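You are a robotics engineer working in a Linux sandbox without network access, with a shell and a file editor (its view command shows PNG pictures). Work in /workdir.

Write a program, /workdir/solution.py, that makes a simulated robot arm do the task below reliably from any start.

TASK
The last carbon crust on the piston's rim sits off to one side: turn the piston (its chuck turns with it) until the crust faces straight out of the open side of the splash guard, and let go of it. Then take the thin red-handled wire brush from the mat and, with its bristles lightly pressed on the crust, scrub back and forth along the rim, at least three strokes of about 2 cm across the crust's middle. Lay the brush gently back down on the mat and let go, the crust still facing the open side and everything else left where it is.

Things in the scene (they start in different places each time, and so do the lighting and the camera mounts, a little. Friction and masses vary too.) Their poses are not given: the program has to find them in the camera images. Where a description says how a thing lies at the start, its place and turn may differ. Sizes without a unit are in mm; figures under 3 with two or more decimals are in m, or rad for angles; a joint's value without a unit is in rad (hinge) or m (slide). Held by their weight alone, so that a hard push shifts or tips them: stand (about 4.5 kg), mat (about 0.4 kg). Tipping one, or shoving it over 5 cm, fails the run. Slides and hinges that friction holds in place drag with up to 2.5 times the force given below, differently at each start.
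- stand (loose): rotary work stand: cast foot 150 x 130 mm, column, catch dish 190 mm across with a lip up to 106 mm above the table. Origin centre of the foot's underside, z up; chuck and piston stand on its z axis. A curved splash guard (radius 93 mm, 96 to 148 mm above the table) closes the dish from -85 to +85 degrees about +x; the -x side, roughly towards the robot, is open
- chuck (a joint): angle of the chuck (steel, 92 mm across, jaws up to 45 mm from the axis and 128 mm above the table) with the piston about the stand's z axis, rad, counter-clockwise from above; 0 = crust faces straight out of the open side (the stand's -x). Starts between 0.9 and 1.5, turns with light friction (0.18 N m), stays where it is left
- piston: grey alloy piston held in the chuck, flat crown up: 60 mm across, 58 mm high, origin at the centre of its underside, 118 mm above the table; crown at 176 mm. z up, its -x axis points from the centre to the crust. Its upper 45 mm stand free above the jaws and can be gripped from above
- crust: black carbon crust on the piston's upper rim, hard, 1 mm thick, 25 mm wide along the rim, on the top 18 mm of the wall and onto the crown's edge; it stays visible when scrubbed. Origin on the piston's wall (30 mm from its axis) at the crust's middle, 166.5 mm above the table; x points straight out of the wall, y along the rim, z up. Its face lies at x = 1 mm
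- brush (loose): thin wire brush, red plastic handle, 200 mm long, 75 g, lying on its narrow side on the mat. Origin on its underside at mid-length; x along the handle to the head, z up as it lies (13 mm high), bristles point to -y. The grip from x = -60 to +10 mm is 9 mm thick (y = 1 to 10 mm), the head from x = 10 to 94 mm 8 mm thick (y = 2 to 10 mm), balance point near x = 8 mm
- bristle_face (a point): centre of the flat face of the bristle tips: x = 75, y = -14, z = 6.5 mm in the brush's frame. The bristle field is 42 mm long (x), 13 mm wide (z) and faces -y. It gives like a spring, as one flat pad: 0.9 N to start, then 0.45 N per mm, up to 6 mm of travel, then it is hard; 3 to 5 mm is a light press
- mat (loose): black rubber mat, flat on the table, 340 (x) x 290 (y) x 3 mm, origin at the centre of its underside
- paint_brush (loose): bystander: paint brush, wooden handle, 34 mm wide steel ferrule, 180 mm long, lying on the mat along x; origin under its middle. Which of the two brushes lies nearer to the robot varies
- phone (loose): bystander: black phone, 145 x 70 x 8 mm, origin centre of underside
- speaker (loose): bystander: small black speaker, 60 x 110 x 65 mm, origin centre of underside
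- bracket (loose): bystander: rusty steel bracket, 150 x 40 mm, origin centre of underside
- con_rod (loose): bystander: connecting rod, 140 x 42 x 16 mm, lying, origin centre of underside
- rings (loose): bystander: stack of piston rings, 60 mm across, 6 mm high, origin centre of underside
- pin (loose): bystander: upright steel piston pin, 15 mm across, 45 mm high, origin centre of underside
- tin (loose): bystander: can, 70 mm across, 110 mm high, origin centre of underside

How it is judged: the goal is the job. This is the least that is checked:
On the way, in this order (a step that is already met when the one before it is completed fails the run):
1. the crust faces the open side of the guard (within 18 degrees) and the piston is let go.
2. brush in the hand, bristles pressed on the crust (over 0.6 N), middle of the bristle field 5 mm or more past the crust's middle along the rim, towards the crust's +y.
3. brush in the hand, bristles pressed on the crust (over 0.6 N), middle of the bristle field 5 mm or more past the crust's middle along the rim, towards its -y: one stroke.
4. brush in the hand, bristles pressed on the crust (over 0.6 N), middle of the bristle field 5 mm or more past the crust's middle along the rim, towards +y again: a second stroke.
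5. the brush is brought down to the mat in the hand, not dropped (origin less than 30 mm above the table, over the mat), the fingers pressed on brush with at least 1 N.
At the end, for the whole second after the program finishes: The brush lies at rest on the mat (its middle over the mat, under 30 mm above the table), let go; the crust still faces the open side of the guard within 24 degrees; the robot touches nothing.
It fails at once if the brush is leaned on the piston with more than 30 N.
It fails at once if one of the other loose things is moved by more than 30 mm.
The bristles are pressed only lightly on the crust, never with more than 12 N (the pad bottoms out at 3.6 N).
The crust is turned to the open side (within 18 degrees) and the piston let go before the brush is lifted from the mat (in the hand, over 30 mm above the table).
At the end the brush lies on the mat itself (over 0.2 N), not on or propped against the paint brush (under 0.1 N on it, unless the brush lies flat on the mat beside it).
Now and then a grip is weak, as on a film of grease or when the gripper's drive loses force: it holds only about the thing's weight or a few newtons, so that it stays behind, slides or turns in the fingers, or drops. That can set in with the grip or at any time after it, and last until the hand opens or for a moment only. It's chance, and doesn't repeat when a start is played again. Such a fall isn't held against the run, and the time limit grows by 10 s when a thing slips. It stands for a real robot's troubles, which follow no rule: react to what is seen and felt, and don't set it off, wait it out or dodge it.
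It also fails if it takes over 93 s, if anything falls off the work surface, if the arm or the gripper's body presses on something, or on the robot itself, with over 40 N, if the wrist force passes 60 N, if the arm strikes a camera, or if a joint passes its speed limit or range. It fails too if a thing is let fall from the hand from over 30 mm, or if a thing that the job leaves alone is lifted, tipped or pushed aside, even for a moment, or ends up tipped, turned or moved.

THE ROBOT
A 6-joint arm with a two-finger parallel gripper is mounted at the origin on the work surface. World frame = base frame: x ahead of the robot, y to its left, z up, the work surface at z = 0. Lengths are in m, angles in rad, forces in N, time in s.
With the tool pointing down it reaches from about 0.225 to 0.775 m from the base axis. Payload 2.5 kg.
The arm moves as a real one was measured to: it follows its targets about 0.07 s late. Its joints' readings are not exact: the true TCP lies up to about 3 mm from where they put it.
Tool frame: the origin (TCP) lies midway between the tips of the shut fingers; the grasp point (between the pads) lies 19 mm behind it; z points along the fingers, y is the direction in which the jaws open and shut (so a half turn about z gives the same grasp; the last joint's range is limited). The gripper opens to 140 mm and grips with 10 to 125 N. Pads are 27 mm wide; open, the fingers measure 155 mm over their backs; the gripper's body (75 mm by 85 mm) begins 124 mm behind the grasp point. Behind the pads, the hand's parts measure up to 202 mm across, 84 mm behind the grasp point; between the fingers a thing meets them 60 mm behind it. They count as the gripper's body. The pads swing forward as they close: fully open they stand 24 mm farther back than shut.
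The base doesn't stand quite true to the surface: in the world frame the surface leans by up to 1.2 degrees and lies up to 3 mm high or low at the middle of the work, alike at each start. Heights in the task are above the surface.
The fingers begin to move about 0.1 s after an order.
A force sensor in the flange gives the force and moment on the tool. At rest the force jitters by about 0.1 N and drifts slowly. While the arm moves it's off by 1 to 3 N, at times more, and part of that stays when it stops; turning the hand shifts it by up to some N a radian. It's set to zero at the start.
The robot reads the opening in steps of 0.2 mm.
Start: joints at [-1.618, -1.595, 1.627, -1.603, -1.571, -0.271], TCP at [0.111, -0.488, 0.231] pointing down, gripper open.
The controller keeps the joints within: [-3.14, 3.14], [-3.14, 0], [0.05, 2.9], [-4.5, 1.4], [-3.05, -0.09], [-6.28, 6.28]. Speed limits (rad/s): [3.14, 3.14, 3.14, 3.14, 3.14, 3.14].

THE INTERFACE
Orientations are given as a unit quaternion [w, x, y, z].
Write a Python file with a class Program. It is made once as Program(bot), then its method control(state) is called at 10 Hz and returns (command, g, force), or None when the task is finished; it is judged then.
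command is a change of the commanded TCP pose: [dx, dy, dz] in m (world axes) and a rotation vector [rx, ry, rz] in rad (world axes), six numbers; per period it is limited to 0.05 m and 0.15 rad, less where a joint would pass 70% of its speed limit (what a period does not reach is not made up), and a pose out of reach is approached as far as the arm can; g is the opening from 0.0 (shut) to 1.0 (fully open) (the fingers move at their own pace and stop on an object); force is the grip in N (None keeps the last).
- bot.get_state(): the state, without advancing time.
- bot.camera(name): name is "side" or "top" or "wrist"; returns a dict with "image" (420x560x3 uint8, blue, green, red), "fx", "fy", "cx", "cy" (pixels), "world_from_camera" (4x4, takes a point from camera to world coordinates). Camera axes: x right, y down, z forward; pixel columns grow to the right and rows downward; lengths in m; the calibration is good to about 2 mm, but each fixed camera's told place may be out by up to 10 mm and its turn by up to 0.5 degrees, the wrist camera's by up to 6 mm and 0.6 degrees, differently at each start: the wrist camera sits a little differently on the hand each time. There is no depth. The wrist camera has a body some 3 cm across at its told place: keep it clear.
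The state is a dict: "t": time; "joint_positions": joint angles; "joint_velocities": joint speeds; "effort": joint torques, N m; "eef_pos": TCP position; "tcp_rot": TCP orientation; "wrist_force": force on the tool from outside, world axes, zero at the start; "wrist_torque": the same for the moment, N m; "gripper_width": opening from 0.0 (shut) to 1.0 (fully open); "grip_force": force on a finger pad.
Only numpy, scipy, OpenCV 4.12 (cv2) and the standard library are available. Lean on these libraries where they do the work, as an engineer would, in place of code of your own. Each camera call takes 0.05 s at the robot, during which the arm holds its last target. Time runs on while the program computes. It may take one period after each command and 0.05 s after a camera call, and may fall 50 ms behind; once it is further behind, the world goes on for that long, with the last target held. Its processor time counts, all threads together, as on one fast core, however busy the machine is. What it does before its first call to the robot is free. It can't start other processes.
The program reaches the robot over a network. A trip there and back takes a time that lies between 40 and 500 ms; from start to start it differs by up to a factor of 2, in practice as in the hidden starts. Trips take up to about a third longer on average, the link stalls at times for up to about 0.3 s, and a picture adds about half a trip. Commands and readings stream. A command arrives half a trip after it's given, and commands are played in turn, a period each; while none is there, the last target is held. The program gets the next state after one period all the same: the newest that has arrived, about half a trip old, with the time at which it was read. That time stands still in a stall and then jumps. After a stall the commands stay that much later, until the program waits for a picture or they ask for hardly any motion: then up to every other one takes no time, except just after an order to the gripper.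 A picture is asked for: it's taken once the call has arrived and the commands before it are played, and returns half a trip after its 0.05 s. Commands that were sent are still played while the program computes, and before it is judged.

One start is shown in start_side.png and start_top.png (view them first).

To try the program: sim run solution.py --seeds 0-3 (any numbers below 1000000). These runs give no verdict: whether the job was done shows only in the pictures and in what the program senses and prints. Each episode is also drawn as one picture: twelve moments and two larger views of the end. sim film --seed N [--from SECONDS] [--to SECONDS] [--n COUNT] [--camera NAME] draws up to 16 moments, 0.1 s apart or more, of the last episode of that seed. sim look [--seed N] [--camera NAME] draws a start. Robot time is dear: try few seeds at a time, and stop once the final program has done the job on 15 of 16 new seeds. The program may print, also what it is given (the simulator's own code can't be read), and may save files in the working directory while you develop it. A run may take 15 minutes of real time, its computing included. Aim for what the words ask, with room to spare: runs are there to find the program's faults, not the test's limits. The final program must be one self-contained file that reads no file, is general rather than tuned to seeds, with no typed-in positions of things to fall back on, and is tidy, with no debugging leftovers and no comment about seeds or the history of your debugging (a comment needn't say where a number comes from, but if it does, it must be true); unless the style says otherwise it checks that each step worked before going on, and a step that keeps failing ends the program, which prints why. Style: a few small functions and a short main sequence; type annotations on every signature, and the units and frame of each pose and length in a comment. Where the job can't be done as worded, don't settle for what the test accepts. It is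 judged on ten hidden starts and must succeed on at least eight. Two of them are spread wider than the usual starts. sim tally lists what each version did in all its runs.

View /workdir/start_side.png

View /workdir/start_top.png

```bash
cd /workdir; ls -la; sim --help; sim run --help; sim look --help; sim film --help; nproc; python3 -V
```

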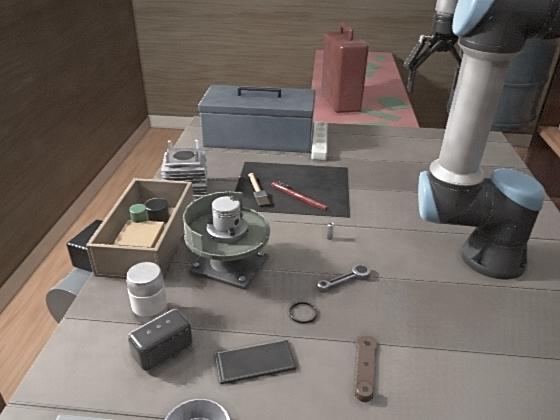

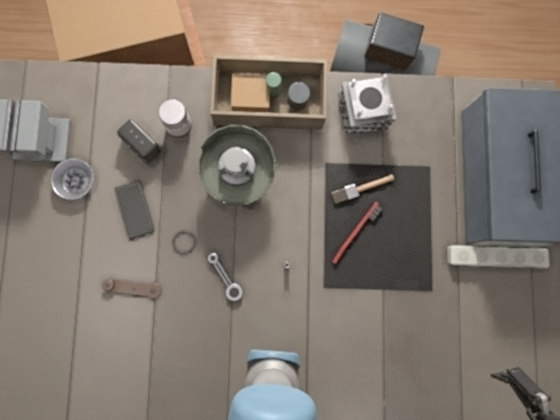

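```text
total 616
drwxr-xr-x  3 agent agent   4096 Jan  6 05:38 .
drwxr-xr-x 23 root  root    4096 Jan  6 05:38 ..
drwxr-xr-x  2 agent agent   4096 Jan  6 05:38 pics
-rw-r--r--  1 agent agent 332057 Jan  1  1970 start_side.png
-rw-r--r--  1 agent agent 281215 Jan  1  1970 start_top.png
usage: sim [-h] {run,look,film,tally} ...

positional arguments:
  {run,look,film,tally}

options:
  -h, --help            show this help message and exit
usage: sim run [-h] [--seeds SEEDS] [--film] program

positional arguments:
  program

options:
  -h, --help     show this help message and exit
  --seeds SEEDS
  --film
usage: sim look [-h] [--seed SEED] [--camera CAMERA]

options:
  -h, --help       show this help message and exit
  --seed SEED
  --camera CAMERA
usage: sim film [-h] [--seed SEED] [--from START] [--to STOP] [--n N]
                [--camera CAMERA]

options:
  -h, --help       show this help message and exit
  --seed SEED
  --from START
  --to STOP
  --n N
  --camera CAMERA
4
Python 3.13.15
```

```bash
cd /workdir; for s in 1 2 3 4 5 6; do sim look --seed $s --camera top; done; sim look --seed 1 --camera wrist; sim look --seed 1; ls pics; sim tally
```

```text
picture: /workdir/pics/look_1.png
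picture: /workdir/pics/look_2.png
picture: /workdir/pics/look_3.png
picture: /workdir/pics/look_4.png
picture: /workdir/pics/look_5.png
picture: /workdir/pics/look_6.png
picture: /workdir/pics/look_7.png
picture: /workdir/pics/look_8.png
look_1.png
look_2.png
look_3.png
look_4.png
look_5.png
look_6.png
look_7.png
look_8.png
no runs yet
```

```bash
cd /workdir; python3 -c "
import cv2,numpy as np
I=[cv2.imread(f'pics/look_{i}.png') for i in range(1,9)]
print([i.shape for i in I])
cv2.imwrite('m.png',np.vstack([np.hstack(I[:3]),np.hstack(I[3:6])]))"
```

View /workdir/m.png

View /workdir/pics/look_7.png

View /workdir/pics/look_8.png

```text
[(420, 560, 3), (420, 560, 3), (420, 560, 3), (420, 560, 3), (420, 560, 3), (420, 560, 3), (420, 560, 3), (420, 560, 3)]
```

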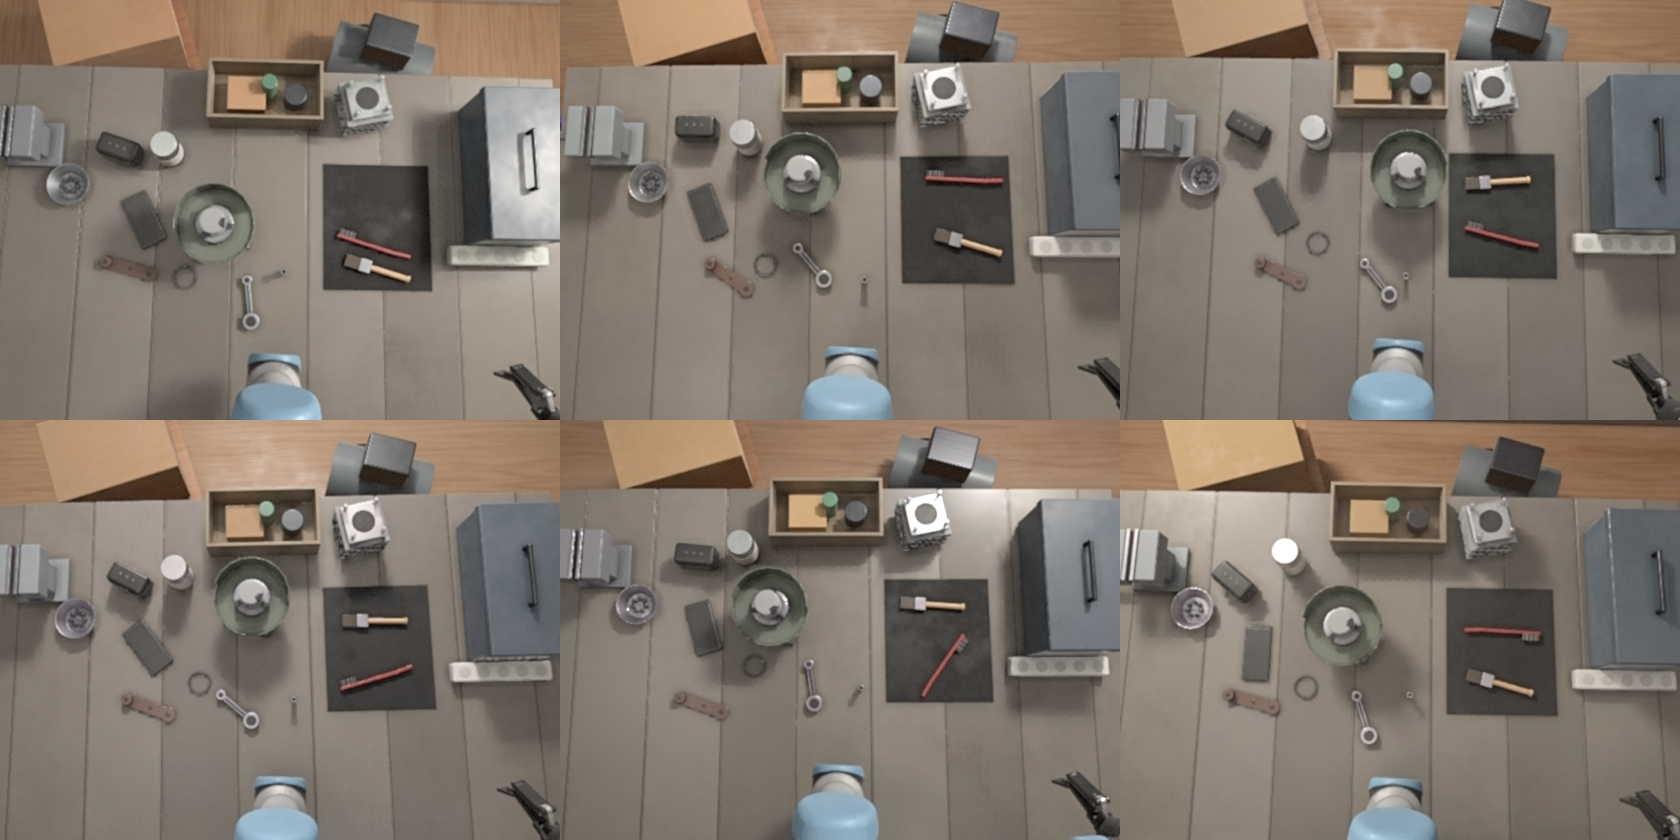

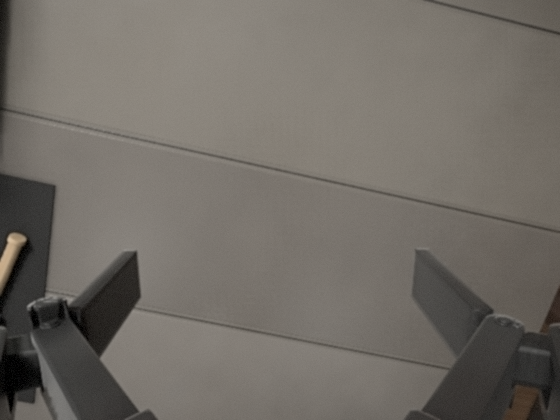

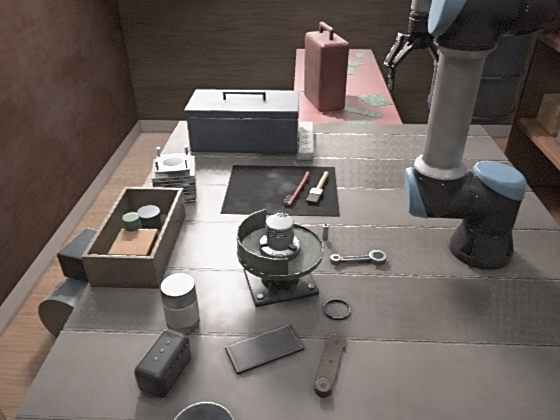

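```bash
cd /workdir; mkdir -p d; cat > probe0.py <<'E'
import numpy as np, pickle, time
np.set_printoptions(precision=4,suppress=True)
class Program:
    def __init__(s,bot):
        s.bot=bot
    def control(s,st):
        print(st)
        D={}
        for n in ('top','side','wrist'):
            c=s.bot.camera(n); D[n]=c
            print(n,{k:v for k,v in c.items() if k!='image'}, s.bot.get_state()['t'])
        D['st']=st
        pickle.dump(D,open('d/p0.pkl','wb'))
        return None
E
sim run probe0.py --seeds 1; ls d
```

```text
seed 1: ran (2.23 s)
  peaks (forces smoothed over 0.04 s; joint_speed as a share of its limit): {'wrist_N': 0.02, 'joint_speed': 0.0}
  printed:
    {'t': 0.0, 'joint_positions': array([-1.6183, -1.5945,  1.6272, -1.6035, -1.5708, -0.2713]), 'joint_velocities': array([ 0.0001,  0.0002, -0.0008, -0.0006,  0.0011,  0.0008]), 'effort': array([ -0.1909, -22.6504, -23.6927,  -2.6421,  -0.006 ,   0.0118]), 'eef_pos': array([ 0.111 , -0.4875,  0.2312]), 'tcp_rot': array([ 0.    ,  0.7816, -0.6237, -0.    ]), 'wrist_force': array([0., 0., 0.]), 'wrist_torque': array([0.0055, 0.0036, 0.0021]), 'grip_force': 0.0, 'gripper_width': 1.0004214285714284}
    top {'fx': 471.6189818863706, 'fy': 471.6189818863706, 'cx': 273.86737872653, 'cy': 214.19411099636358, 'world_from_camera': array([[ 0.0141, -0.9875,  0.1572,  0.3386],
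           [-0.9996, -0.0178, -0.0219,  0.0294],
           [ 0.0244, -0.1568, -0.9873,  1.2429],
           [ 0.    ,  0.    ,  0.    ,  1.    ]])} 0.2167
    side {'fx': 474.19505355288305, 'fy': 474.19505355288305, 'cx': 279.7651196128329, 'cy': 205.47490449894661, 'world_from_camera': array([[-0.999 , -0.0159,  0.0423,  0.4551],
           [-0.0442,  0.5462, -0.8365,  0.9642],
           [-0.0098, -0.8375, -0.5464,  0.7546],
           [ 0.    ,  0.    ,  0.    ,  1.    ]])} 0.5083
    wrist {'fx': 415.65223498051034, 'fy': 415.65223498051034, 'cx': 272.59938337608776, 'cy': 207.42896591209487, 'world_from_camera': array([[-0.9748, -0.2165, -0.0536,  0.1344],
           [-0.223 ,  0.9444,  0.2418, -0.567 ],
           [-0.0017,  0.2477, -0.9688,  0.4548],
           [ 0.    ,  0.    ,  0.    ,  1.    ]])} 0.8333
1 run
p0.pkl
```

```bash
cd /workdir; cat > t1.py <<'E'
import cv2,numpy as np
O=[]
for i in range(1,7):
    im=cv2.imread(f'pics/look_{i}.png')
    lab=cv2.cvtColor(cv2.GaussianBlur(im,(0,0),1),cv2.COLOR_BGR2LAB).astype(int)
    a=lab[...,1]-128;b=lab[...,2]-128
    o=im.copy()
    o[(a<-3)&(b>2)]=(0,255,0)
    o[(a>14)&(a>b)]=(0,0,255)
    O.append(o)
cv2.imwrite('m.png',np.vstack([np.hstack(O[:3]),np.hstack(O[3:6])]))
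E
python3 t1.py
```

View /workdir/m.png

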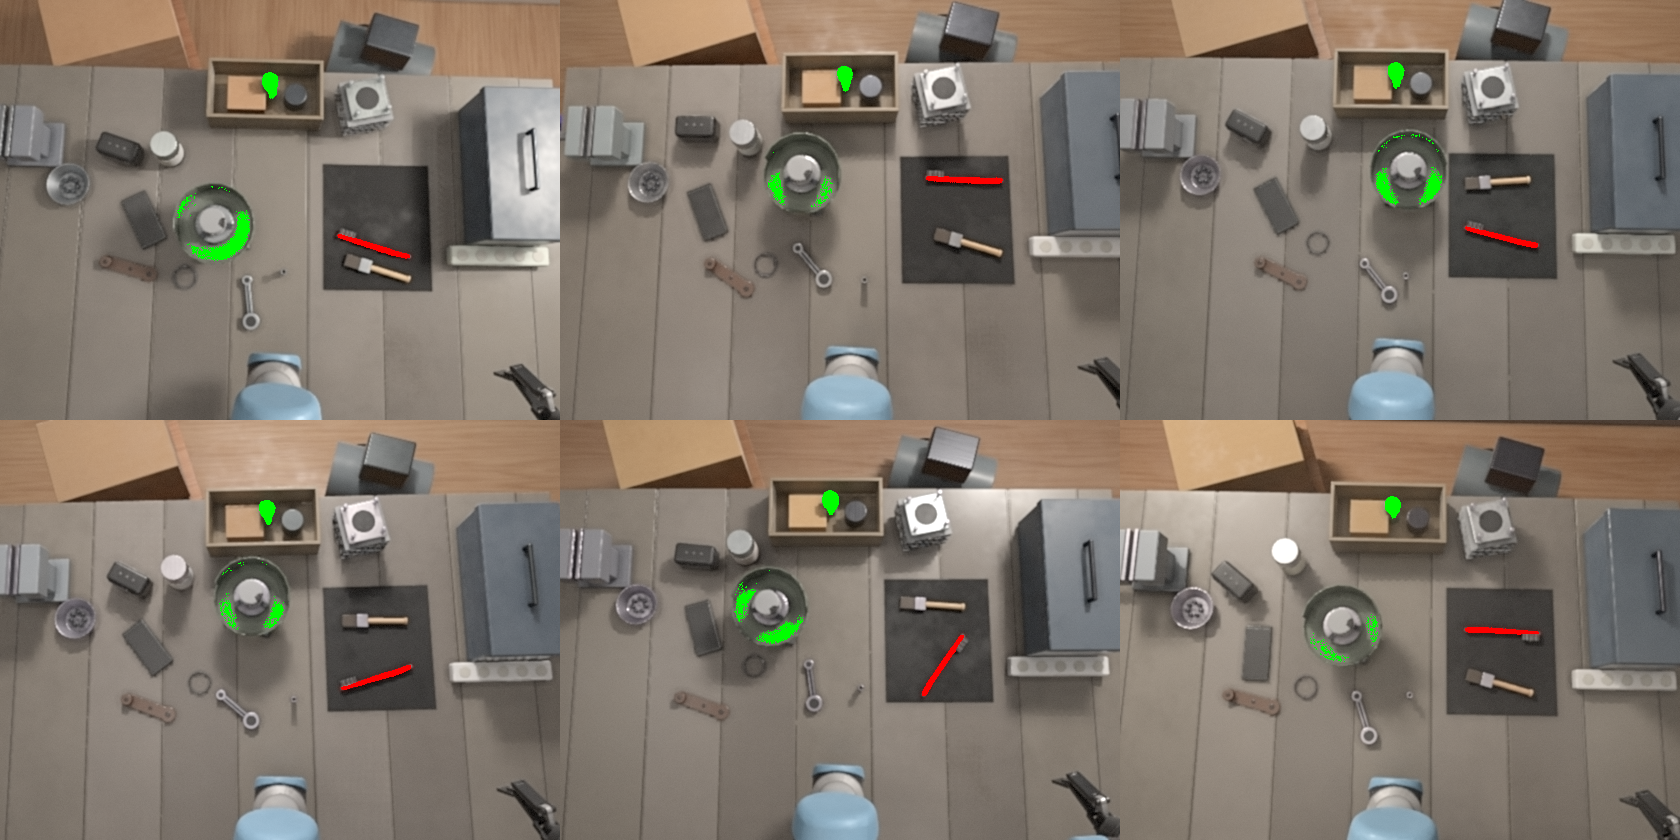

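```bash
cd /workdir; cat > base.py <<'E'
import numpy as np, cv2, pickle
from scipy.spatial.transform import Rotation as Rot
np.set_printoptions(precision=4,suppress=True)
def project(cam,P):
    T=cam['world_from_camera']; p=(P-T[:3,3])@T[:3,:3]
    return p[...,:2]/p[...,2:]*[cam['fx'],cam['fy']]+[cam['cx'],cam['cy']]
def sample(cam,img,P):
    return cv2.remap(img,project(cam,P).astype(np.float32),None,cv2.INTER_LINEAR,borderMode=cv2.BORDER_REPLICATE)
def unproject(cam,uv,z):
    T=cam['world_from_camera']; uv=np.asarray(uv,float)
    d=np.stack([(uv[...,0]-cam['cx'])/cam['fx'],(uv[...,1]-cam['cy'])/cam['fy'],np.ones(uv.shape[:-1])],-1)@T[:3,:3].T
    return T[:3,3]+d*((z-T[2,3])/d[...,2:])
def lab(cam): return cv2.cvtColor(cam['image'].astype(np.float32)/255,cv2.COLOR_BGR2LAB)
def grid(xs,ys,z):
    X,Y=np.meshgrid(xs,ys); return np.stack([X,Y,np.full_like(X,z)],-1)
def find_dish(cam):
    G=grid(np.arange(.15,.95,.004),np.arange(-.6,.6,.004),.1)
    g=np.clip(-sample(cam,lab(cam),G)[...,1],0,3)
    r=np.hypot(*np.mgrid[-30:31,-30:31])*.004
    k=((r>.055)&(r<.095)).astype(np.float32); k/=k.sum()
    s=cv2.filter2D(g,-1,k); i=np.unravel_index(s.argmax(),s.shape)
    return G[i],s.max()
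def find_red(cam):
    L=lab(cam); m=((L[...,1]>14)&(L[...,1]>L[...,2])).astype(np.uint8)
    n,l,st,c=cv2.connectedComponentsWithStats(m); i=1+st[1:,4].argmax()
    P=unproject(cam,np.argwhere(l==i)[:,::-1],.014); c=P.mean(0)
    d=np.linalg.svd(P-c,full_matrices=False)[2][0]
    return c,np.arctan2(d[1],d[0])
def down(yaw): return Rot.from_euler('xz',[np.pi,yaw])
E
cat base.py > probe1.py; cat >> probe1.py <<'E'
class Program:
    def __init__(s,bot):
        s.bot=bot; s.st=bot.get_state(); s.p=s.st['eef_pos'].copy()
        R=Rot.from_quat(s.st['tcp_rot'],scalar_first=True).as_matrix(); s.yaw=np.arctan2(R[1,0],R[0,0]); s.g=1.;s.gen=s.main(); s.D=[]; s.log=[]
    def control(s,st):
        s.st=st; s.log.append((st,s.p.copy(),s.yaw,s.g)); return next(s.gen,None)
    def move(s,p,yaw):
        d=np.r_[p-s.p,0,0,yaw-s.yaw]; n=int(np.ceil(max(np.linalg.norm(d[:3])/.025,abs(d[5])/.09,4)))
        u=np.diff((1-np.cos(np.linspace(0,np.pi,n+1)))/2)
        for k in u:
            s.p=s.p+k*d[:3]; s.yaw+=k*d[5]
            yield k*d,s.g,40
        for _ in range(3): yield np.zeros(6),s.g,40
    def snap(s,n):
        c=s.bot.camera(n); c.update(p=s.p.copy(),yaw=s.yaw,name=n,st=s.bot.get_state()); s.D.append(c); print(n,c['st']['t'],s.p,c['st']['eef_pos'],c['st']['wrist_force']); return c
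    def main(s):
        top=s.snap('top'); s.snap('side')
        c,sc=find_dish(top); b,by=find_red(top); print(c,sc,b,by)
        by=-((-by)%np.pi)
        yield from s.move(np.r_[b[:2],.12],by); s.snap('wrist')
        s.g=0.
        yield from s.move(np.r_[b[:2],.08],by)
        for _ in range(12): yield np.zeros(6),s.g,40
        s.snap('wrist'); s.g=1.
        yield from s.move(np.r_[b[:2],.24],0)
        for y in (0,np.pi/2,np.pi):
            yield from s.move(np.r_[c[:2],.22],y); s.snap('wrist')
        pickle.dump((s.D,s.log),open('d/p1_%d.pkl'%(top['fx']*1000),'wb'))
E
sim run probe1.py --seeds 1-3; ls d
```

```text
seed 1: ran (16.29 s, 0.12 s of it while the program computed)
  peaks (forces smoothed over 0.04 s; joint_speed as a share of its limit): {'wrist_N': 1.77, 'joint_speed': 0.44}
  printed:
    top 0.2167 [ 0.111  -0.4875  0.2312] [ 0.111  -0.4875  0.2312] [0.0095 0.054  0.155 ]
    side 0.5083 [ 0.111  -0.4875  0.2312] [ 0.111  -0.4875  0.2312] [0.0727 0.1949 0.1612]
    [0.498 0.152 0.1  ] 2.7800713 [ 0.4536 -0.2618  0.014 ] -1.8539827134308016
    wrist 3.0833 [ 0.4536 -0.2618  0.12  ] [ 0.4536 -0.2618  0.12  ] [-2.6116 -0.5149 -0.2512]
    wrist 5.3167 [ 0.4536 -0.2618  0.08  ] [ 0.4536 -0.2618  0.08  ] [-2.3582  0.0694  0.0785]
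    wrist 10.0333 [0.498 0.152 0.22 ] [0.498 0.152 0.22 ] [1.6613 6.3546 0.2567]
    wrist 12.475 [0.498 0.152 0.22 ] [0.498 0.152 0.22 ] [-4.8162  8.4072  0.3078]
    wrist 14.9083 [0.498 0.152 0.22 ] [0.498 0.152 0.22 ] [-7.495   2.4169 -0.1583]
seed 2: ran (16.36 s, 0.11 s of it while the program computed)
  peaks (forces smoothed over 0.04 s; joint_speed as a share of its limit): {'wrist_N': 1.38, 'joint_speed': 0.44}
  printed:
    top 0.2583 [ 0.111  -0.4875  0.2312] [ 0.111  -0.4875  0.2312] [ 0.0791 -0.0656 -0.0225]
    side 0.5083 [ 0.111  -0.4875  0.2312] [ 0.111  -0.4875  0.2312] [-0.0649 -0.0954  0.1378]
    [0.622 0.116 0.1  ] 2.540584 [ 0.6232 -0.3114  0.014 ] 1.527144365214597
    wrist 3.5167 [ 0.6232 -0.3114  0.12  ] [ 0.6232 -0.3114  0.12  ] [ 0.2819 -0.8661  0.3313]
    wrist 5.7 [ 0.6232 -0.3114  0.08  ] [ 0.6232 -0.3114  0.08  ] [ 0.1586 -0.7503  1.0092]
    wrist 10.2167 [0.622 0.116 0.22 ] [0.622 0.116 0.22 ] [-0.5472  1.6751 -0.5467]
    wrist 12.6083 [0.622 0.116 0.22 ] [0.622 0.116 0.22 ] [-2.7938  1.1972 -0.2555]
    wrist 14.9917 [0.622 0.116 0.22 ] [0.622 0.116 0.22 ] [-2.4465 -0.9259 -0.0911]
seed 3: ran (15.52 s, 0.12 s of it while the program computed)
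  peaks (forces smoothed over 0.04 s; joint_speed as a share of its limit): {'wrist_N': 1.42, 'joint_speed': 0.43}
  printed:
    top 0.1917 [ 0.111  -0.4875  0.2312] [ 0.111  -0.4875  0.2312] [ 0.2751  0.0219 -0.0612]
    side 0.4667 [ 0.111  -0.4875  0.2312] [ 0.111  -0.4875  0.2312] [0.0968 0.0632 0.0424]
    [ 0.618 -0.036  0.1  ] 2.7865934 [ 0.4531 -0.2929  0.014 ] -1.8006195797579183
    wrist 2.8583 [ 0.4531 -0.2929  0.12  ] [ 0.4531 -0.2929  0.12  ] [-0.1203 -1.1349 -0.737 ]
    wrist 5.0417 [ 0.4531 -0.2929  0.08  ] [ 0.4531 -0.2929  0.08  ] [ 0.1037 -0.8369 -0.504 ]
    wrist 9.3333 [ 0.618 -0.036  0.22 ] [ 0.618 -0.036  0.22 ] [-2.0338 -0.3677 -0.6136]
    wrist 11.7667 [ 0.618 -0.036  0.22 ] [ 0.618 -0.036  0.22 ] [-2.8796 -2.5163 -1.2419]
    wrist 14.15 [ 0.618 -0.036  0.22 ] [ 0.618 -0.036  0.22 ] [-0.7269 -2.7737 -0.3812]
seed 1 drawn, picture: /workdir/pics/film_4_1.png
seed 2 drawn, picture: /workdir/pics/film_4_2.png
seed 3 drawn, picture: /workdir/pics/film_4_3.png
3 run
p0.pkl
p1_471618.pkl
```

```bash
cd /workdir; cat > t2.py <<'E'
from base import *
D,log=pickle.load(open('d/p1_471618.pkl','rb'))
I=[c['image'] for c in D[1:]]
cv2.imwrite('m.png',np.vstack([np.hstack(I[:3]),np.hstack(I[3:6])]))
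for c in D[2:]:
    T=np.eye(4);T[:3,:3]=down(c['yaw']).as_matrix();T[:3,3]=c['p']
    print(np.linalg.inv(T)@c['world_from_camera'])
cv2.imwrite('m2.png',cv2.resize(D[4]['image'],None,fx=2.5,fy=2.5,interpolation=cv2.INTER_CUBIC))
for st,p,y,g in log[18:60]: print(st['t'],g,st['gripper_width'],st['grip_force'],st['wrist_force'],st['eef_pos']-p)
E
python3 t2.py
```

View /workdir/m.png

View /workdir/m2.png

```text
[[ 0.0011 -0.9688 -0.2477  0.0827]
 [ 1.      0.0015 -0.0013 -0.0052]
 [ 0.0017 -0.2477  0.9688 -0.2235]
 [ 0.      0.      0.      1.    ]]
[[ 0.0011 -0.9688 -0.2477  0.0827]
 [ 1.      0.0015 -0.0014 -0.0052]
 [ 0.0017 -0.2477  0.9688 -0.2236]
 [ 0.      0.      0.      1.    ]]
[[ 0.0011 -0.9688 -0.2477  0.0827]
 [ 1.      0.0015 -0.0014 -0.0052]
 [ 0.0017 -0.2477  0.9688 -0.2236]
 [ 0.      0.      0.      1.    ]]
[[ 0.0011 -0.9688 -0.2477  0.0827]
 [ 1.      0.0015 -0.0014 -0.0052]
 [ 0.0017 -0.2477  0.9688 -0.2236]
 [ 0.      0.      0.      1.    ]]
[[ 0.0011 -0.9688 -0.2477  0.0827]
 [ 1.      0.0015 -0.0014 -0.0052]
 [ 0.0017 -0.2477  0.9688 -0.2236]
 [ 0.      0.      0.      1.    ]]
2.4333 1.0 1.0004214285714284 0.0 [-0.5088 -0.2289 -0.599 ] [-0.0577 -0.0201  0.0126]
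2.5333 1.0 1.0004214285714284 0.0 [ 0.2    -0.1665 -0.3004] [-0.0502 -0.0174  0.011 ]
2.6083 1.0 1.0004214285714284 0.0 [-0.4264 -0.6894 -0.3586] [-0.0475 -0.0165  0.0104]
2.7333 1.0 1.0004214285714284 0.0 [ 1.5251  0.2651 -1.5251] [-0.0324 -0.0112  0.007 ]
2.825 1.0 1.0004214285714284 0.0 [-0.9122 -0.4791 -0.9107] [-0.0238 -0.0082  0.0051]
2.925 1.0 1.0004214285714284 0.0 [ 0.1458  0.1912 -0.6577] [-0.0131 -0.0045  0.0028]
3.025 1.0 1.0004214285714284 0.0 [ 0.6577 -1.2082 -0.449 ] [-0.0046 -0.0015  0.0009]
3.125 1.0 1.0004214285714284 0.0 [ 0.0744 -0.7791 -0.3217] [-0.0007 -0.0001  0.    ]
3.225 1.0 1.0004214285714284 0.0 [-0.2045 -1.0521  0.2404] [ 0.      0.0001 -0.0001]
3.6167 0.0 1.0004214285714284 0.0 [ 0.0279 -0.916   0.4894] [-0.     -0.      0.0059]
3.7 0.0 1.0004214285714284 0.0 [-0.1331 -0.9943  1.551 ] [ 0.     -0.      0.0199]
3.8 0.0 0.9436714285714284 0.0 [-0.2604 -0.2836  2.3766] [ 0.0002 -0.0001  0.0296]
3.9167 0.0 0.7361285714285714 0.0 [-0.2872 -0.4454  0.6161] [ 0.0002 -0.0001  0.021 ]
3.9917 0.0 0.6031714285714285 0.0 [ 0.4047 -0.3629 -0.8013] [ 0.     -0.      0.0104]
4.1167 0.0 0.37941428571428565 0.0 [-0.3689 -1.0785 -0.4491] [-0.0002  0.0001  0.0006]
4.2167 0.0 0.20105714285714282 0.0 [-0.4287 -0.6935  0.4986] [-0.0001  0.0001 -0.0002]
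4.2917 0.0 0.06647857142857141 0.0 [-0.2241 -0.6772  0.5386] [-0.      0.     -0.0001]
4.4167 0.0 0.0 0.0 [ 0.207  -0.8485  0.9492] [-0. -0. -0.]
4.5167 0.0 0.0 0.0 [ 0.0644 -0.854   0.7088] [-0.  0. -0.]
4.6083 0.0 0.0 0.0 [ 0.022  -0.8009  0.8201] [-0. -0. -0.]
4.7083 0.0 0.0 0.0 [-0.0363 -0.6748  0.8348] [-0. -0. -0.]
4.8167 0.0 0.0 0.0 [ 0.0963 -0.6879  0.7794] [ 0. -0. -0.]
4.9167 0.0 0.0 0.0 [ 0.1777 -0.7159  0.8114] [ 0. -0. -0.]
4.9833 0.0 0.0 0.0 [ 0.0867 -0.7758  0.5534] [ 0. -0. -0.]
5.1 0.0 0.0 0.0 [ 0.196  -0.7275  0.804 ] [-0. -0. -0.]
5.2167 0.0 0.0 0.0 [-0.1769 -0.6925  0.7335] [-0. -0. -0.]
5.3 0.0 0.0 0.0 [ 0.1058 -0.6154  0.7448] [ 0.  0. -0.]
5.4167 0.0 0.0 0.0 [-0.043  -0.6468  0.8605] [-0.  0. -0.]
5.7917 1.0 0.0 0.0 [ 0.0685 -0.6551  0.7107] [-0.      0.     -0.0012]
5.8917 1.0 0.0 0.0 [ 0.0466 -0.668   0.7437] [-0.      0.     -0.0048]
5.9917 1.0 0.07134285714285714 0.0 [-0.2961 -0.5178 -0.1371] [-0.      0.     -0.0097]
6.1 1.0 0.2642928571428571 0.0 [-0.3183 -0.3282 -1.0623] [-0.0001  0.0001 -0.0144]
6.1667 1.0 0.3826571428571428 0.0 [-0.1554 -0.7187 -0.2072] [-0.0001  0.     -0.0208]
6.3 1.0 0.6210071428571428 0.0 [ 0.8318 -1.1317 -0.7543] [-0.0001  0.     -0.0224]
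6.3917 1.0 0.7847714285714285 0.0 [-0.1087  0.2242 -0.7289] [ 0.     -0.     -0.0265]
6.4833 1.0 0.9485357142857141 0.0 [0.2399 0.4707 0.1407] [-0.      0.     -0.0306]
6.6 1.0 1.0004214285714284 0.0 [-0.5558 -0.8915 -0.7941] [ 0.     -0.     -0.0302]
6.7 1.0 1.0004214285714284 0.0 [ 0.9247  0.7846 -1.2994] [ 0.     -0.     -0.0308]
6.7667 1.0 1.0004214285714284 0.0 [ 1.6648  1.0206 -0.7849] [ 0.     -0.     -0.0351]
6.875 1.0 1.0004214285714284 0.0 [1.0028 0.59   1.1828] [ 0.     -0.     -0.0327]
6.9917 1.0 1.0004214285714284 0.0 [ 0.349   0.5066 -0.0456] [ 0.0001 -0.     -0.0282]
7.1 1.0 1.0004214285714284 0.0 [-0.1948  1.5872  0.8767] [ 0.0001 -0.0001 -0.0243]
```

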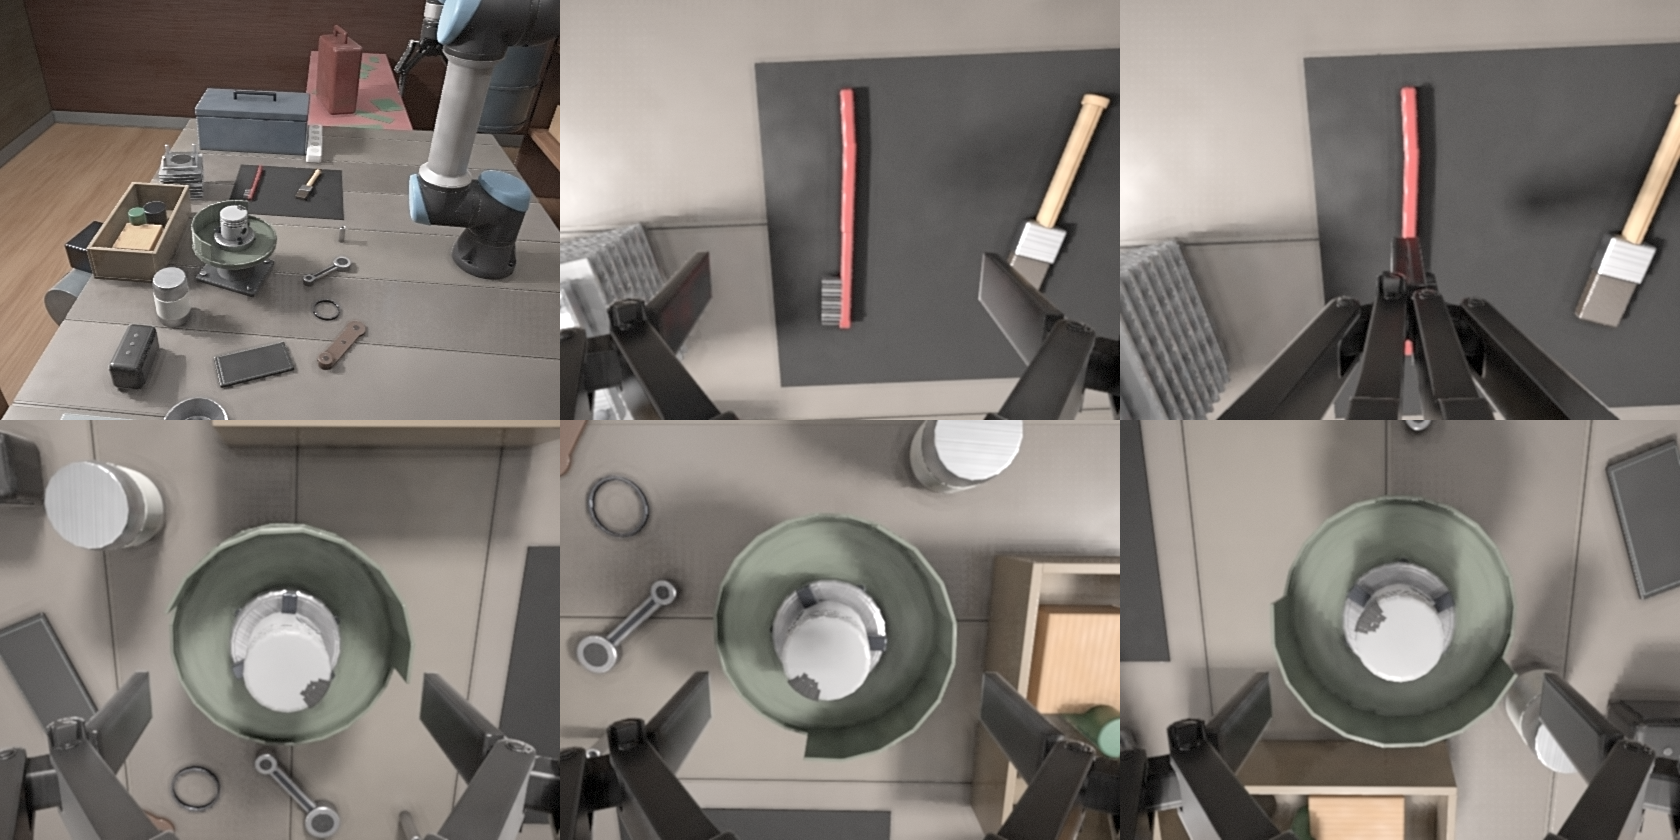

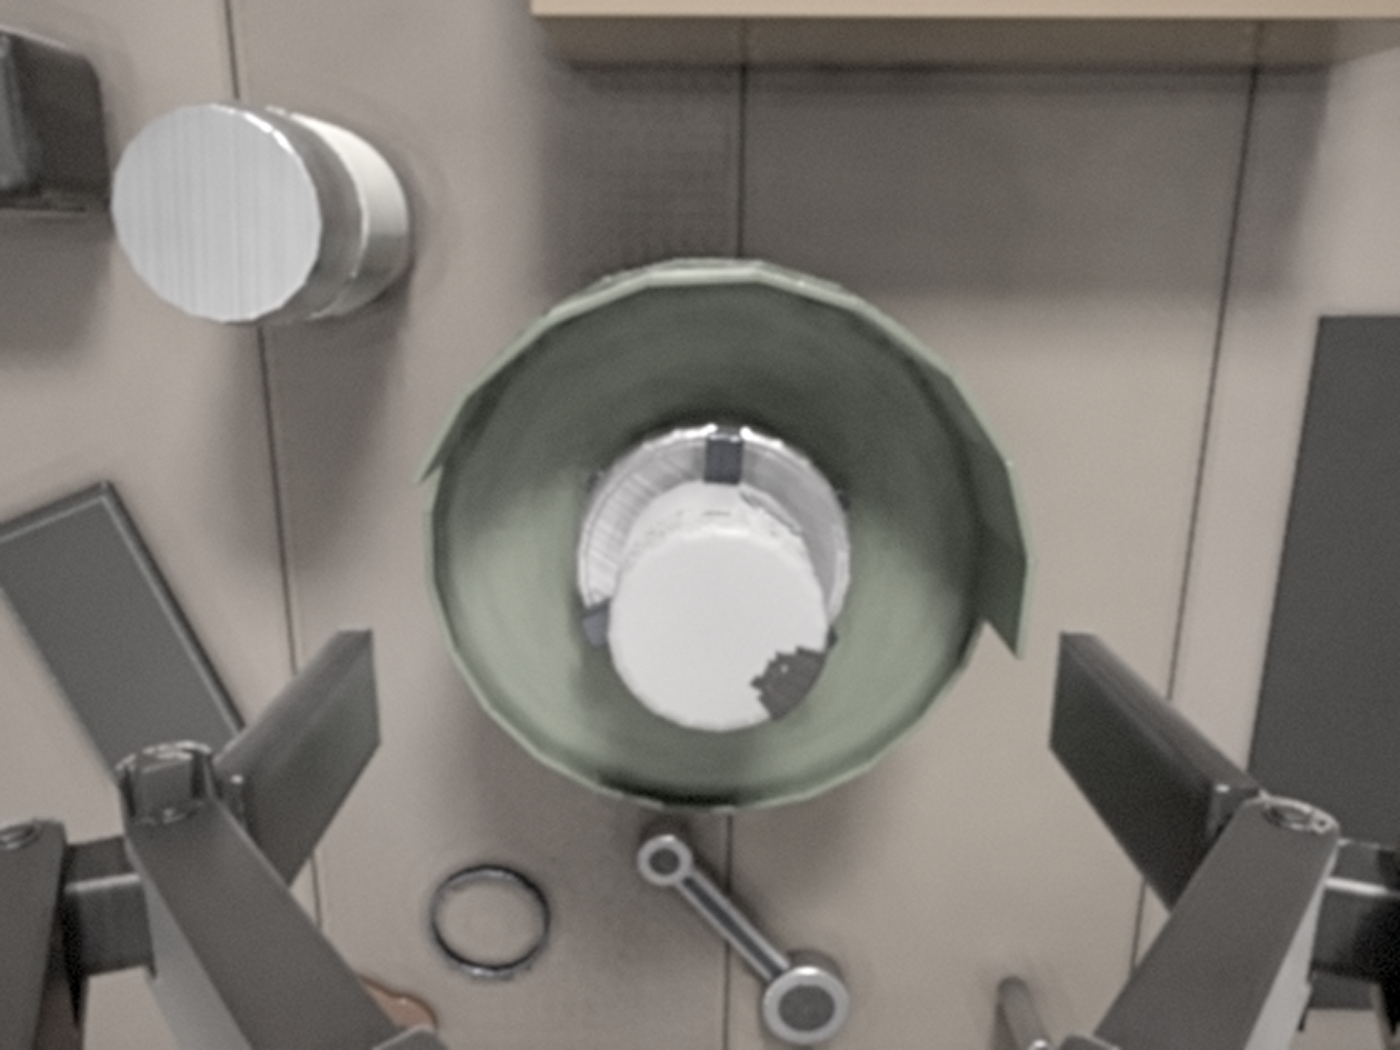

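```bash
cd /workdir; cat > solution.py <<'E'
"""Turn a piston's crust to the guard's open side, scrub it with the wire brush, lay the brush back.

Units are m, rad, N and s. Points, directions and forces are in the world (base) frame unless a
comment names another frame; a heading is counter-clockwise from world +x, seen from above.
"""
from collections.abc import Callable, Generator
from typing import Any, NamedTuple

import cv2
import numpy as np
from scipy.ndimage import binary_fill_holes, gaussian_filter1d, uniform_filter1d
from scipy.optimize import least_squares
from scipy.spatial.transform import Rotation

Array = np.ndarray
Picture = dict[str, Any]
Command = tuple[Array, float, float]
Steps = Generator[Command, None, Any]

UP = np.array([0.0, 0.0, 1.0])
PERIOD = 0.1                                    # s
FULL_OPENING = 0.140                            # m between the pads
# Stand: radii in m from its axis, heights in m above the table.
PISTON_R, CRUST_R, GUARD_R, DISH_R = 0.030, 0.031, 0.093, 0.095
CROWN_Z, CRUST_Z, GUARD_Z, LIP_Z = 0.176, 0.1665, 0.148, 0.106
GUARD_DEGREES = 170
TRAVEL_Z = 0.215                                # m, world height of the TCP that clears everything
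# Brush, in m: x runs along the handle from mid-length to the head.
BRUSH_LENGTH, BRUSH_HEIGHT, HANDLE_THICKNESS = 0.200, 0.013, 0.009
GRASP_X, BRISTLE_X = 0.004, 0.075
BRISTLE_REACH = 0.0195                          # m from the handle's mid-plane to the bristle tips
BRUSH_OPENING, PISTON_OPENING = 0.030, 0.085    # m between the pads, before and after a grasp
TIP_CLEARANCE = 0.001                           # m from the fingertips down to the brush's underside
PRESS, HALF_STROKE, STROKES = 0.004, 0.011, 5   # m of bristle travel, m along the rim, count
GRIP = 50.0                                     # N


class Failure(Exception):
    """A step did not work."""


class Brush(NamedTuple):
    """How the brush lies."""
    grasp: Array        # m, world: the point on the handle's centre line to grip
    axis: Array         # world unit vector from the tail to the head
    side: int           # +1: the bristles point to the right of the axis, seen from above; -1: left


# ---------------------------------------------------------------- geometry

def unit(heading: float | Array) -> Array:
    """Level world unit vector(s) of the heading(s)."""
    return np.stack([np.cos(heading), np.sin(heading), np.zeros_like(heading)], axis=-1)


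def heading_of(vector: Array) -> float:
    """Heading (rad) of a world vector."""
    return float(np.arctan2(vector[1], vector[0]))


def wrap(angle: float, near: float = 0.0) -> float:
    """The same angle (rad) within half a turn of `near`."""
    return (angle - near + np.pi) % (2 * np.pi) - np.pi + near


def at_height(point: Array, z: float) -> Array:
    """The world point (m) moved to world height z (m)."""
    return np.array([point[0], point[1], z])


def sample(picture: Picture, layer: Array, points: Array) -> Array:
    """Values of an image layer at a 2-D grid of world points (m)."""
    pose = picture["world_from_camera"]
    local = (points - pose[:3, 3]) @ pose[:3, :3]
    pixels = local[..., :2] / local[..., 2:] * [picture["fx"], picture["fy"]] + [picture["cx"], picture["cy"]]
    return cv2.remap(layer.astype(np.float32), pixels.astype(np.float32), None, cv2.INTER_LINEAR)


def eye(picture: Picture) -> Array:
    """The camera's place (m, world)."""
    return picture["world_from_camera"][:3, 3]


def ray(picture: Picture, pixel: Array) -> Array:
    """World direction of the line of sight through a pixel (column, row)."""
    local = [(pixel[0] - picture["cx"]) / picture["fx"], (pixel[1] - picture["cy"]) / picture["fy"], 1.0]
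    return picture["world_from_camera"][:3, :3] @ local


def on_level(picture: Picture, direction: Array, z: float) -> Array:
    """Where (m, world) lines of sight meet the level plane at world height z (m)."""
    return eye(picture) + direction * (z - eye(picture)[2]) / direction[..., 2:]


def triangulate(pictures: list[Picture], pixels: list[Array]) -> Array:
    """The world point (m) seen at one pixel in each of two pictures."""
    first, second = map(ray, pictures, pixels)
    depths = np.linalg.lstsq(np.c_[first, -second], eye(pictures[1]) - eye(pictures[0]), rcond=None)[0]
    return (eye(pictures[0]) + depths[0] * first + eye(pictures[1]) + depths[1] * second) / 2


# ---------------------------------------------------------------- seeing the stand

def grey(picture: Picture) -> Array:
    """Brightness layer."""
    return cv2.cvtColor(picture["image"], cv2.COLOR_BGR2GRAY)


def lab(picture: Picture) -> Array:
    """Lightly smoothed CIE L*a*b* image."""
    return cv2.cvtColor(cv2.GaussianBlur(picture["image"].astype(np.float32) / 255, (0, 0), 0.7), cv2.COLOR_BGR2LAB)


def green(picture: Picture) -> Array:
    """Mask of the stand's green paint."""
    return lab(picture)[..., 1] < -1.5


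def find_dish(picture: Picture) -> Array:
    """Rough centre (m, world) of the green ring that the dish shows from above."""
    cell = 0.004                                # m, of a level grid over the arm's reach
    x, y = np.meshgrid(np.arange(0.1, 0.9, cell), np.arange(-0.7, 0.7, cell))
    grid = np.dstack([x, y, np.full_like(x, LIP_Z)])
    radius = np.hypot(*np.mgrid[-25:26, -25:26]) * cell
    ring = ((radius > 0.05) & (radius < DISH_R)).astype(np.float32)
    score = cv2.filter2D(sample(picture, green(picture), grid), -1, ring / ring.sum())
    if score.max() < 0.3:
        raise Failure("the stand's dish is not in sight")
    return grid[np.unravel_index(score.argmax(), score.shape)]


def find_crown(picture: Picture) -> Array:
    """Centre (m, world) of the crown, from its far edge, which stands bright against the dish."""
    centre = at_height(find_dish(picture), CROWN_Z)
    spokes = unit(heading_of(centre - eye(picture)) + np.linspace(-1.3, 1.3, 60))
    for span in (0.018, 0.006, 0.003):          # m searched to either side of the expected edge
        radii = np.arange(PISTON_R - span, PISTON_R + span, 0.0001)
        profiles = sample(picture, grey(picture), centre + spokes[:, None] * radii[:, None])
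        edge = spokes[:, :2] * radii[gaussian_filter1d(profiles, 5, order=1).argmin(axis=1), None]
        fit = least_squares(lambda shift: np.linalg.norm(edge - shift, axis=1) - PISTON_R, np.zeros(2),
                            loss="cauchy", f_scale=span / 10, x_scale=span)
        centre = centre + [*fit.x, 0.0]
    if np.mean(np.abs(fit.fun) < 0.001) < 0.45:
        raise Failure("the piston's crown is not in sight")
    return centre


def find_crust(picture: Picture, crown: Array) -> float:
    """Heading from the crown's centre (m, world) to the middle of the dark patch on its edge."""
    angles = np.radians(np.arange(360))
    band = crown + unit(angles)[:, None] * np.linspace(0.022, 0.027, 6)[:, None]
    shade = sample(picture, grey(picture), band).mean(axis=1)
    smooth = uniform_filter1d(shade, 35, mode="wrap")
    if smooth.min() > 0.8 * np.median(shade):
        raise Failure("the crust is not in sight")
    dark = (shade < (smooth.min() + np.median(shade)) / 2) & (np.cos(angles - angles[smooth.argmin()]) > 0.75)
    return heading_of(unit(angles[dark]).sum(axis=0))


def find_open_side(pictures: list[Picture], crowns: list[Array]) -> float:
    """Heading of the open side, from where the guard shows beyond the dish's lip; crowns in m, world."""
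    angles = np.radians(np.arange(360))
    votes = np.zeros(360)
    for picture, crown in zip(pictures, crowns):
        wall = at_height(crown, GUARD_Z - 0.008) + (GUARD_R - 0.002) * unit(angles)
        covered = sample(picture, binary_fill_holes(green(picture)), wall[None])[0] > 0.5
        behind = on_level(picture, wall - eye(picture), LIP_Z) - at_height(crown, LIP_Z)
        votes += np.where(covered, np.linalg.norm(behind, axis=1) > DISH_R + 0.004, -1.0)
    score = gaussian_filter1d(uniform_filter1d(votes, GUARD_DEGREES, mode="wrap"), 2, mode="wrap")
    if score.max() < 0.3:
        raise Failure("the splash guard is not in sight")
    return wrap(angles[score.argmax()] + np.pi, np.pi)
E
cat > t3.py <<'E'
from solution import *
import pickle,time
D,log=pickle.load(open('d/p1_471618.pkl','rb'))
print(find_dish(D[0]))
O=[];C=[]
for c in D[4:]:
    t=time.time();k=find_crown(c);C.append(k);a=find_crust(c,k);o=find_open_side([c],[k]) if c['yaw']>0.1 else 0
    print(find_dish(c),k,np.degrees([a,o]),time.time()-t)
    x,y=np.meshgrid(np.linspace(-.06,.06,500),np.linspace(.06,-.06,500))
    im=sample(c,c['image'],k+np.dstack([x,y,0*x])).astype(np.uint8)
    cv2.circle(im,(250,250),125,(0,0,255),1);cv2.line(im,(250,250),(int(250+240*np.cos(a)),int(250-240*np.sin(a))),(255,0,0));O.append(im)
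cv2.imwrite('m.png',np.hstack(O))
E
python3 t3.py
```

View /workdir/m.png

```text
[0.624 0.116 0.106]
[0.604 0.112 0.106] [0.60556557 0.11223986 0.176     ] [-126.5    0. ] 0.022966623306274414
[0.616 0.104 0.106] [0.61305204 0.10877478 0.176     ] [-126.  164.] 0.031961679458618164
[0.62  0.116 0.106] [0.61598302 0.11503919 0.176     ] [-125.  164.] 0.02636885643005371
```

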